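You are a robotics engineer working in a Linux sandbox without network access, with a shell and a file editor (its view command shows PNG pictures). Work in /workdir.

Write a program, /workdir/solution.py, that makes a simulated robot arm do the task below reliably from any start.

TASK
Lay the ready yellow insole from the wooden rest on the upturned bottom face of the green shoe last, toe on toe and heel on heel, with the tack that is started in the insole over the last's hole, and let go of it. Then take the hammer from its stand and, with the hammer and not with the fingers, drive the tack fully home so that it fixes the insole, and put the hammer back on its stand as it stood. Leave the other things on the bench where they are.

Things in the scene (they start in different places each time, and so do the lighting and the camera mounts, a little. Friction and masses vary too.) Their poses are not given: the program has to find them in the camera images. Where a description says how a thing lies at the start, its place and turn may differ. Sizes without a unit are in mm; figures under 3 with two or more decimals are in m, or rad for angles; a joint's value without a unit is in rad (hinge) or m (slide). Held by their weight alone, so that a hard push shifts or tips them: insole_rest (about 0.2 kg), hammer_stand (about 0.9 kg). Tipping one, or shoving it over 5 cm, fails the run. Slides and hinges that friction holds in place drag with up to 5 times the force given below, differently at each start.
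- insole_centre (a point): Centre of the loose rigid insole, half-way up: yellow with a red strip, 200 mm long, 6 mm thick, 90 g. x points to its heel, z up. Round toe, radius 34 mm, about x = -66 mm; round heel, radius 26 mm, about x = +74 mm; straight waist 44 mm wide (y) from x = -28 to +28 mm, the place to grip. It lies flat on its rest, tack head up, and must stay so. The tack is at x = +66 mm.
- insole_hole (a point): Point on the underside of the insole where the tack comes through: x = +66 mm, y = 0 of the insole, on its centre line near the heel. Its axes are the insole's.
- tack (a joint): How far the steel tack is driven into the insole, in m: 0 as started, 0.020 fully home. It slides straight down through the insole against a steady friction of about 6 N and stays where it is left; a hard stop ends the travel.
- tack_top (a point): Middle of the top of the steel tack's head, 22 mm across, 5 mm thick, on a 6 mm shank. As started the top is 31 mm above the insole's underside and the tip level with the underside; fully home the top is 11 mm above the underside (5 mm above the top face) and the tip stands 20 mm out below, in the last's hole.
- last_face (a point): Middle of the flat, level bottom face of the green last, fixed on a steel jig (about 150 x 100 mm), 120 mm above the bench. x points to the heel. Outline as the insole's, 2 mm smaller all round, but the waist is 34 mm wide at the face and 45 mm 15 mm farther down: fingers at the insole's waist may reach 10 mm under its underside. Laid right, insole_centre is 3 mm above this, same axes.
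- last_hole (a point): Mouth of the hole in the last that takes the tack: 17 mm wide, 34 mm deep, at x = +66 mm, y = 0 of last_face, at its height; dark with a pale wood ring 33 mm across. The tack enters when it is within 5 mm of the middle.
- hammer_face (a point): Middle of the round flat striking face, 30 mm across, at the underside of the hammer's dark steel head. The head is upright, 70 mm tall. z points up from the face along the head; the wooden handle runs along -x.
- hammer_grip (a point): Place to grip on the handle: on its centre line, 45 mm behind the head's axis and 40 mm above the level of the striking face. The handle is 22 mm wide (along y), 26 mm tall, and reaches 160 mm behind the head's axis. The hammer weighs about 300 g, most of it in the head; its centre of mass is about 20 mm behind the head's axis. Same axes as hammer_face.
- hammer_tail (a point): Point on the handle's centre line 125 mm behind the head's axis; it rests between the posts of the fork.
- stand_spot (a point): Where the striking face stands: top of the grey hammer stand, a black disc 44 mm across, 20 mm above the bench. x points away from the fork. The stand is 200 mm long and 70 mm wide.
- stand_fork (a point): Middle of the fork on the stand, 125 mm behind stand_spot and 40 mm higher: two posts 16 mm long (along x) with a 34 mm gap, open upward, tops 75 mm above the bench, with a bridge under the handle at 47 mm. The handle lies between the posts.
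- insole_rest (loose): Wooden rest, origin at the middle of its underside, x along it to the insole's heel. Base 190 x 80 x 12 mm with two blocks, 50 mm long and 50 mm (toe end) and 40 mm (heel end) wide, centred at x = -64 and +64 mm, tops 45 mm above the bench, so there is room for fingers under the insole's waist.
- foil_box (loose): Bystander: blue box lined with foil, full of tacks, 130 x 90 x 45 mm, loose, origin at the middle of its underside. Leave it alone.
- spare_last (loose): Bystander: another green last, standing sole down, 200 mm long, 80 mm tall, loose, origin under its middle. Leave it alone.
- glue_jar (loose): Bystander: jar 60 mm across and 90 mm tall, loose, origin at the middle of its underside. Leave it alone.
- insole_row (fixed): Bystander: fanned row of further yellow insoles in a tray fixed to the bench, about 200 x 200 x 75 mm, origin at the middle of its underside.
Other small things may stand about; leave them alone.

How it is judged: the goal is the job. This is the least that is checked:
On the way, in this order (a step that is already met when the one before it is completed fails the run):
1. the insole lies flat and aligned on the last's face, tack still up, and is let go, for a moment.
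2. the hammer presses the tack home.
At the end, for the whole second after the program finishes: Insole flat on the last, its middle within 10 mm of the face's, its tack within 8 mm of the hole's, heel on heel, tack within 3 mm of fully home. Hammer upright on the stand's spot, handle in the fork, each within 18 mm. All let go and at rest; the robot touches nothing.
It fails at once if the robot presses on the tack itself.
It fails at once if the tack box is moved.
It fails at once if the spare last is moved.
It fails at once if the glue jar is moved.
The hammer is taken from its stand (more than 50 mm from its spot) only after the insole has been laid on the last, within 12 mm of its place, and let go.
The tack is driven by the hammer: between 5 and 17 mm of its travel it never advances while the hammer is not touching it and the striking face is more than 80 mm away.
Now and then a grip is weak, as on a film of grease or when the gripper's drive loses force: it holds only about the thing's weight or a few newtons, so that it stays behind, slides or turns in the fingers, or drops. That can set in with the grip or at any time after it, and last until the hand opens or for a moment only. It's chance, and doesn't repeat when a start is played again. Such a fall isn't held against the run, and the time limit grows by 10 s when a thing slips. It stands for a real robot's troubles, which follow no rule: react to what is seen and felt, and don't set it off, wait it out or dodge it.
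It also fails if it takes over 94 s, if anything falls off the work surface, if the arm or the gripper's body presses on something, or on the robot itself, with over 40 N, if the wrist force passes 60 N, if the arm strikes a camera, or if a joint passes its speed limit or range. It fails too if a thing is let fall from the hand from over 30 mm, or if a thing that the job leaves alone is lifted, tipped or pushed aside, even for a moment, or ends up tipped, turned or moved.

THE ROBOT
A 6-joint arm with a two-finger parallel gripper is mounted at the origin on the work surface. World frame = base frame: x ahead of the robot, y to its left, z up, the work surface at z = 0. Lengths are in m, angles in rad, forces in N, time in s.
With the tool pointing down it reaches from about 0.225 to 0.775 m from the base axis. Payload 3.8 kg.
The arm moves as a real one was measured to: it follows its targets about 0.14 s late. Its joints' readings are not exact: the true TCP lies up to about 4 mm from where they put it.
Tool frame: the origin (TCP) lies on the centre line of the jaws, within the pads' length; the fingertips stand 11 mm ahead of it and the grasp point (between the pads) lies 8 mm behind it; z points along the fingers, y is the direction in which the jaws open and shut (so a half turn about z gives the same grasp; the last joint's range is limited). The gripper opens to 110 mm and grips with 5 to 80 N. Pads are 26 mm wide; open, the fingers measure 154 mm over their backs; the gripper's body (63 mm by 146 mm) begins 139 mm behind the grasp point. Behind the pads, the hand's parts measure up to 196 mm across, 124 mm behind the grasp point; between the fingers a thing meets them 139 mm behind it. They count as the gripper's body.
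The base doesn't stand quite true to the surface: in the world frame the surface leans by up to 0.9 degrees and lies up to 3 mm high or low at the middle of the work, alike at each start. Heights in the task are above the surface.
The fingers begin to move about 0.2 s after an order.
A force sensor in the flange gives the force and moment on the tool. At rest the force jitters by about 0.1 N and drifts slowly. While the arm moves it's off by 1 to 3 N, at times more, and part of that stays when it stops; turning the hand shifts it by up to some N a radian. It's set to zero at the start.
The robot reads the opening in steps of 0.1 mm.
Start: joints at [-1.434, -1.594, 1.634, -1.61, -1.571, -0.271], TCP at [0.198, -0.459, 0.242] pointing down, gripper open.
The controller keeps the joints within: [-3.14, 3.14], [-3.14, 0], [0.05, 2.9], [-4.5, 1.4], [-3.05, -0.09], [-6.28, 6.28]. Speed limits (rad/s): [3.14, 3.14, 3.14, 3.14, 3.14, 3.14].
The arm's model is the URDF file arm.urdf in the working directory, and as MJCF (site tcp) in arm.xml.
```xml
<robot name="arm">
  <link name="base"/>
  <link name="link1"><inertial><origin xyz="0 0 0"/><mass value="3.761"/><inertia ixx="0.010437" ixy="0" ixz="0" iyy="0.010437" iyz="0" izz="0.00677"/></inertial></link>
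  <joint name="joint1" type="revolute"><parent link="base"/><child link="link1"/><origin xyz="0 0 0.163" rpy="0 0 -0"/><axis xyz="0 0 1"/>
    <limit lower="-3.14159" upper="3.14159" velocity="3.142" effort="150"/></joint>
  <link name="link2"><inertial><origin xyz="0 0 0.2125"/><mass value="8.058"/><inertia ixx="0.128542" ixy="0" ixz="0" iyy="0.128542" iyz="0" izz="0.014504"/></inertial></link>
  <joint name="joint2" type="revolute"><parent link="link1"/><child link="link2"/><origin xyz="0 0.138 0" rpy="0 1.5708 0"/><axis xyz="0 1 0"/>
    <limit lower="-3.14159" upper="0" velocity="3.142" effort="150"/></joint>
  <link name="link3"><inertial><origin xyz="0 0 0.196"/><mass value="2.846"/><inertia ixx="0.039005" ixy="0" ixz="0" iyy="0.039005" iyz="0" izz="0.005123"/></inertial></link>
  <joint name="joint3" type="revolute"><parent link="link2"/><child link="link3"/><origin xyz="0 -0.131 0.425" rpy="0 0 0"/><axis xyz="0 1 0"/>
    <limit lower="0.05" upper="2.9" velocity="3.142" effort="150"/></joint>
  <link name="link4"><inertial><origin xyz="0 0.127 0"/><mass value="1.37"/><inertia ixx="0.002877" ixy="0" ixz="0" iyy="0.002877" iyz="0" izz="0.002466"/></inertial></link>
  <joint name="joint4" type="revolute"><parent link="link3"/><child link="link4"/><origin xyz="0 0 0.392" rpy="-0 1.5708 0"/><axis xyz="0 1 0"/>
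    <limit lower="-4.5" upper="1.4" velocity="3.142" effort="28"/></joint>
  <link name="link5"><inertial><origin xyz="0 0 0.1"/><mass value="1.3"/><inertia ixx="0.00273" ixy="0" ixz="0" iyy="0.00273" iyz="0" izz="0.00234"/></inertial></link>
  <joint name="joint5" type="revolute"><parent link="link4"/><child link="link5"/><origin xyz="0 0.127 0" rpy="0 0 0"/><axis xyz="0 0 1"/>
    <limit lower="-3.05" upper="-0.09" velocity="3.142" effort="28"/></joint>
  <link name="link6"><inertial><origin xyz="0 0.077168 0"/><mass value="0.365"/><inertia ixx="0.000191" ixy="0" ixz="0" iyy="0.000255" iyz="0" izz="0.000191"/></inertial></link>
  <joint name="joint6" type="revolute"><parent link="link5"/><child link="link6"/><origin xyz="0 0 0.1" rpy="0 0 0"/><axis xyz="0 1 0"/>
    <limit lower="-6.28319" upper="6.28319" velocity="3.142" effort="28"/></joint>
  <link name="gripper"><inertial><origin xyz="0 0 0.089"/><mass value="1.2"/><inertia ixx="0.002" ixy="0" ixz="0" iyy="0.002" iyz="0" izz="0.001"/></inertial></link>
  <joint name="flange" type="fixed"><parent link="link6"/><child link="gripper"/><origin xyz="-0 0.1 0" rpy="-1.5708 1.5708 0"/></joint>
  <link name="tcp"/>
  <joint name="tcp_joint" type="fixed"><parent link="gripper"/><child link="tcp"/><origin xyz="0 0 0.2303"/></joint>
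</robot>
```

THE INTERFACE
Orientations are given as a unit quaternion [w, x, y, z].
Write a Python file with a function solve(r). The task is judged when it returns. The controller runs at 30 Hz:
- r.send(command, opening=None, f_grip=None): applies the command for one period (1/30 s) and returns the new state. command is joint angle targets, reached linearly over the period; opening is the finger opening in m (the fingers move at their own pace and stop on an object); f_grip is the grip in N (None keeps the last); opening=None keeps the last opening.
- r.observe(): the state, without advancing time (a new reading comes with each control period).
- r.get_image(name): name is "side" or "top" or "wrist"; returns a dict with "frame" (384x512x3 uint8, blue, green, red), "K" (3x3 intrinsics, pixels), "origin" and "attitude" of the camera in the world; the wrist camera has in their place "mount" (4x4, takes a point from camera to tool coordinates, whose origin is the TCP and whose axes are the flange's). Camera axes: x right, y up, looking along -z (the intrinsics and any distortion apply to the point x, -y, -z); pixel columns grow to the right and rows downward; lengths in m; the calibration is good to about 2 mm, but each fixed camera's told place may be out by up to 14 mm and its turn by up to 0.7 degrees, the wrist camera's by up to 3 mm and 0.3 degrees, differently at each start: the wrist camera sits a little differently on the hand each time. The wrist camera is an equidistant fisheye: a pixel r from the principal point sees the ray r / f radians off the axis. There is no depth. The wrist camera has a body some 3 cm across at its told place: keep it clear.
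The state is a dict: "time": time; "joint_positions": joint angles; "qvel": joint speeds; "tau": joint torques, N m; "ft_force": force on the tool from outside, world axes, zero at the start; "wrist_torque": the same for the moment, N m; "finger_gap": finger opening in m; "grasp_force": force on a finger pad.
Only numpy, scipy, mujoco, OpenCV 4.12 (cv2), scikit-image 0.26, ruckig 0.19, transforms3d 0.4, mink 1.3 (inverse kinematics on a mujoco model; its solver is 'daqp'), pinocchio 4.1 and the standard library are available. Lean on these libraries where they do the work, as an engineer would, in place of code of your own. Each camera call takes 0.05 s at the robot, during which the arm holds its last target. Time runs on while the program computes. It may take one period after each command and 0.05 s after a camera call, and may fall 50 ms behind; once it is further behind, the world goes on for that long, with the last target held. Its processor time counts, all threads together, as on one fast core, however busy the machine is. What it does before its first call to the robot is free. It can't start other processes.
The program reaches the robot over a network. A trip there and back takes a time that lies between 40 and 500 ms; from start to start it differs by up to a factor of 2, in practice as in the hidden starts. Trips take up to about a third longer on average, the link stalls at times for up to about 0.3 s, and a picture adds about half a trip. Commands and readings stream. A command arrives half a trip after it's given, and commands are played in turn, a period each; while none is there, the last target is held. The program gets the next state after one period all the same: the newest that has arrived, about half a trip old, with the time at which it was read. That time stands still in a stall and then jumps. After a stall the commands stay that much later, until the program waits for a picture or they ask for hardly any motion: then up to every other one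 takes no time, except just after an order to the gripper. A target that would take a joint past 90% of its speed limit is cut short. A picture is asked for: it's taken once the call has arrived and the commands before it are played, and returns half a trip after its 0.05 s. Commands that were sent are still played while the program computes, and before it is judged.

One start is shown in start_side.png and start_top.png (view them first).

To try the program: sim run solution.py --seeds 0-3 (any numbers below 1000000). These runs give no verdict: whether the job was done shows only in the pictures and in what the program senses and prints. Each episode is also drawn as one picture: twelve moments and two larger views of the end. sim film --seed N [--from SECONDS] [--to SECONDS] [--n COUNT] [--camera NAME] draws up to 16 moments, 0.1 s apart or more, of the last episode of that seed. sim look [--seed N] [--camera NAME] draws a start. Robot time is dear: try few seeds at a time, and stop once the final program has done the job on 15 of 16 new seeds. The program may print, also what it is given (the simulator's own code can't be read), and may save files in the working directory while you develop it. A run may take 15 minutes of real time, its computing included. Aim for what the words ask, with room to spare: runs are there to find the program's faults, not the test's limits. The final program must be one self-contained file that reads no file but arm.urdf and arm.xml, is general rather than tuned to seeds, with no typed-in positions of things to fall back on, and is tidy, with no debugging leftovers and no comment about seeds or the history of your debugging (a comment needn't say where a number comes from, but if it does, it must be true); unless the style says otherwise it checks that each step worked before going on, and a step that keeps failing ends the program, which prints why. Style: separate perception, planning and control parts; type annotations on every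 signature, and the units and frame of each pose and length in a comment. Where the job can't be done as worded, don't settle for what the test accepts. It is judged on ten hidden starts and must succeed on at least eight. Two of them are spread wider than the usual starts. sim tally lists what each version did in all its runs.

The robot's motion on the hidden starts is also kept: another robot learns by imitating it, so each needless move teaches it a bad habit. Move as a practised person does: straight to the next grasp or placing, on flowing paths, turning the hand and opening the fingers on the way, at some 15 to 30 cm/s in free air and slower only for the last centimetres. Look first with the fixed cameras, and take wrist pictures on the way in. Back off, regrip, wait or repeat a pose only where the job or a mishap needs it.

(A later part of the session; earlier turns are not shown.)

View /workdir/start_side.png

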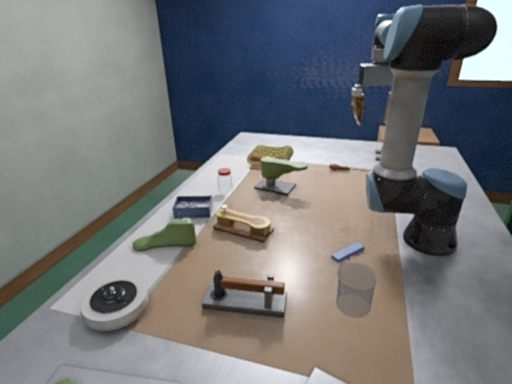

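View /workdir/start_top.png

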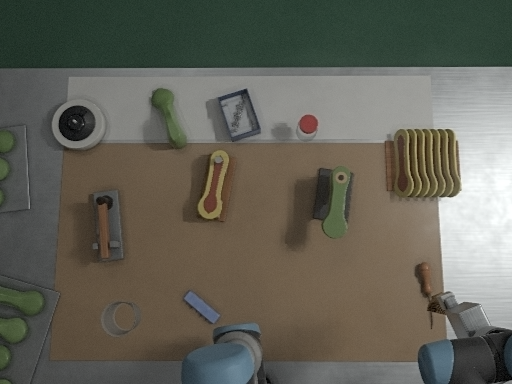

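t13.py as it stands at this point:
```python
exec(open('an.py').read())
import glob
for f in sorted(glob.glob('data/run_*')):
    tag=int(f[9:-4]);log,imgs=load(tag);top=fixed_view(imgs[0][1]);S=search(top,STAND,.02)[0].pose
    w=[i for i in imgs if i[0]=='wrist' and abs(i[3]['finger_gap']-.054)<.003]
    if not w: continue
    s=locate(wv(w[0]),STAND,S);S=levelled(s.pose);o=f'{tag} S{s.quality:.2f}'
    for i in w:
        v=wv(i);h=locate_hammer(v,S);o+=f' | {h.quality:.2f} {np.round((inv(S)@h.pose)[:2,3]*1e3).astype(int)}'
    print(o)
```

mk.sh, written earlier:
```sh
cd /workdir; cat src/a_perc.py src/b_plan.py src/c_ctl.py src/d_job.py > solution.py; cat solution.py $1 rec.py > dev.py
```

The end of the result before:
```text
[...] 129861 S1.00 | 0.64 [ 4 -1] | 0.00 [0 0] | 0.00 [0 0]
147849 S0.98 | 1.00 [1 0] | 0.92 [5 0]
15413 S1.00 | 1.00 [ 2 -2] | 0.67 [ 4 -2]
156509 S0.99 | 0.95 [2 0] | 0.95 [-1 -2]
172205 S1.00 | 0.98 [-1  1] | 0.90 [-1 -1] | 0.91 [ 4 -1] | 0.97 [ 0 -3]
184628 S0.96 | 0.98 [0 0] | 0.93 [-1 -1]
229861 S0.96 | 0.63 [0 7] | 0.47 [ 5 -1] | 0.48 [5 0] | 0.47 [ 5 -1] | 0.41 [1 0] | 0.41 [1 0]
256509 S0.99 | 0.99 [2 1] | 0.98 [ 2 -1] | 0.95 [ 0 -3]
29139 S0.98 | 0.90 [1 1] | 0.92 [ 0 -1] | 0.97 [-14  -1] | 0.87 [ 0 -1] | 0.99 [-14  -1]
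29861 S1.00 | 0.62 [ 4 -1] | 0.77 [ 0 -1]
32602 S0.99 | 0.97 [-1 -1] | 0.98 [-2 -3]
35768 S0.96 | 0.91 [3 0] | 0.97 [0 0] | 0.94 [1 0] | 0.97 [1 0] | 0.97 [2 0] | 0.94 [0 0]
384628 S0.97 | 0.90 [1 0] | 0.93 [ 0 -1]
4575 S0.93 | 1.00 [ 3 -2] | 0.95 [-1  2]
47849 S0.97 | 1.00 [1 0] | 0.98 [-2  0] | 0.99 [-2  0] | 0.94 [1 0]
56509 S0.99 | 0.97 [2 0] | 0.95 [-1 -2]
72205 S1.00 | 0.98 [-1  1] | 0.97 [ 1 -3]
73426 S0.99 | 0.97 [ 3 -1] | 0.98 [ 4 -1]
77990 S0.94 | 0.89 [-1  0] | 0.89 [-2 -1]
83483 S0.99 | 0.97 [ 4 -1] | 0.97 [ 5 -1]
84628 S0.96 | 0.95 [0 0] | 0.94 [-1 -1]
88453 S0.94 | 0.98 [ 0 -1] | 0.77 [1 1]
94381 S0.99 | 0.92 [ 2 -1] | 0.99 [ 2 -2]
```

```bash
cd /workdir; sed -i 's/edge("warm", \[(-159.5/edge("wood", [(-159.5/' src/a_perc.py; python t13.py
```

```text
104575 S0.91 | 0.90 [ 3 -2] | 0.97 [-1  2]
129861 S1.00 | 0.96 [ 4 -1] | 0.00 [0 0] | 0.00 [0 0]
147849 S0.98 | 1.00 [1 0] | 0.92 [5 0]
15413 S1.00 | 0.69 [ 3 -2] | 0.72 [ 2 -2]
156509 S0.99 | 0.95 [2 0] | 0.95 [-1 -2]
172205 S1.00 | 0.98 [-1  1] | 0.90 [-1 -1] | 0.91 [ 4 -1] | 0.97 [ 0 -3]
184628 S0.96 | 1.00 [0 0] | 0.93 [-1 -1]
229861 S0.96 | 0.97 [0 7] | 0.47 [ 5 -1] | 0.48 [5 0] | 0.47 [ 5 -1] | 0.41 [1 0] | 0.41 [1 0]
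256509 S0.99 | 0.99 [2 1] | 0.98 [ 2 -1] | 0.95 [ 0 -3]
29139 S0.98 | 0.86 [1 0] | 0.92 [ 0 -1] | 0.97 [-14  -1] | 0.90 [ 0 -1] | 0.99 [-14  -1]
29861 S1.00 | 0.96 [ 4 -1] | 0.97 [0 0]
32602 S0.99 | 1.00 [-1 -1] | 0.98 [-2 -3]
35768 S0.96 | 0.98 [3 0] | 1.00 [0 0] | 0.98 [1 0] | 1.00 [1 0] | 1.00 [2 0] | 0.98 [0 0]
384628 S0.97 | 0.90 [1 0] | 0.93 [ 0 -1]
4575 S0.93 | 1.00 [ 3 -2] | 0.95 [-1  2]
47849 S0.97 | 1.00 [1 0] | 0.98 [-2  0] | 0.99 [-2  0] | 0.94 [1 0]
56509 S0.99 | 0.97 [2 0] | 0.95 [-1 -2]
72205 S1.00 | 0.98 [-1  1] | 0.96 [ 1 -3]
73426 S0.99 | 0.97 [ 3 -1] | 0.98 [ 4 -1]
77990 S0.94 | 0.89 [-1  0] | 0.89 [-2 -1]
83483 S0.99 | 0.97 [ 4 -1] | 0.97 [ 5 -1]
84628 S0.96 | 0.92 [0 0] | 0.94 [-1 -1]
88453 S0.94 | 0.98 [ 0 -1] | 0.67 [2 1]
94381 S0.99 | 0.93 [ 3 -1] | 0.97 [ 2 -2]
```

```bash
cd /workdir; sed -i 's/\[(52, 0), (28, 0)\], step=1.5/[(52, 0), (28, 0)], error=0.9, step=1.5/; s/\[(53, 0)\], error=0.8, step=1/[(53, 0)], error=1.0, step=1/' src/a_perc.py; python t13.py | awk '{print}' | grep -E "0\.[0-8][0-9] \["
cat >> hook.py <<'E'
_take=Job.take_hammer
def _tilted(self):
    tag=int(abs(self.arm.robot.imgs[0][1]['origin'][0])*1e7)%100000
    a={72205:.4,47849:.65}.get(tag)
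    if a is None or 't' in _H: return _take(self)
    _H['t']=1;print('INJECT tilt',a)
    hand=self.hammer@HAMMER_HOLD@turned_in_hand(-a)
    self.arm.move(raised(hand,.055),hand);self.arm.close(HANDLE_WIDTH,HAMMER_GRIP)
    self.arm.move(raised(hand,.06),raised(self.hammer@HAMMER_HOLD,.12))
    return inv(HAMMER_HOLD)
Job.take_hammer=_tilted
E
sed -i 's/^_PLAN=.*/_PLAN={4575:(30,0.42)}/' hook.py; sh mk.sh hook.py;  sim run dev.py --seeds 8,10,13
```

```text
129861 S1.00 | 0.95 [ 4 -1] | 0.00 [0 0] | 0.00 [0 0]
147849 S0.98 | 1.00 [0 0] | 0.89 [5 0]
15413 S1.00 | 0.92 [ 4 -2] | 0.82 [ 2 -2]
229861 S0.96 | 0.99 [0 7] | 0.48 [5 0] | 0.49 [5 0] | 0.45 [5 0] | 0.49 [1 0] | 0.36 [2 0]
88453 S0.94 | 0.99 [ 1 -1] | 0.67 [1 1]
seed 8: ran (49.55 s, 0.33 s of it while the program computed)
  peaks (forces smoothed over 0.04 s; joint_speed as a share of its limit): {'wrist_N': 38.98, 'joint_speed': 0.7}
  printed:
    INJECT tilt 0.65
    The tack is seen 19.4 mm from home; stop felt: False.
    The tack is seen -1.2 mm from home; stop felt: True.
    Done: the insole is tacked to the last and the hammer is on its stand.
    tag 247849 [(21.4, 21.2, 14), (25.0, 19.6, 80), (25.1, 21.1, 14), (39.8, 18.6, 81), (39.8, 19.6, 36), (39.8, 20.0, 29), (40.0, 17.6, 80), (46.0, 20.8, 14)]
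seed 10: ran (11.35 s, 0.28 s of it while the program computed)
  peaks (forces smoothed over 0.04 s; joint_speed as a share of its limit): {'wrist_N': 2.4, 'joint_speed': 0.26}
  printed:
    INJECT 7.7667
    The insole slipped: it left the fingers.
    Stopped: the insole fell where the hand has no room to take it.
    tag 304575 [(8.2, 41.9, 12), (8.2, 44.0, 0)]
seed 13: ran (26.11 s, 0.16 s of it while the program computed)
  peaks (forces smoothed over 0.04 s; joint_speed as a share of its limit): {'wrist_N': 20.41, 'joint_speed': 0.51}
  printed:
    INJECT tilt 0.4
    The tack is seen 0.3 mm from home; stop felt: True.
    Done: the insole is tacked to the last and the hammer is on its stand.
    tag 272205 [(5.7, 41.3, 30), (22.5, 21.1, 14)]
seed 8 drawn, picture: /workdir/pics/film_34_8.png
seed 10 drawn, picture: /workdir/pics/film_34_10.png
seed 13 drawn, picture: /workdir/pics/film_34_13.png
3 run
```

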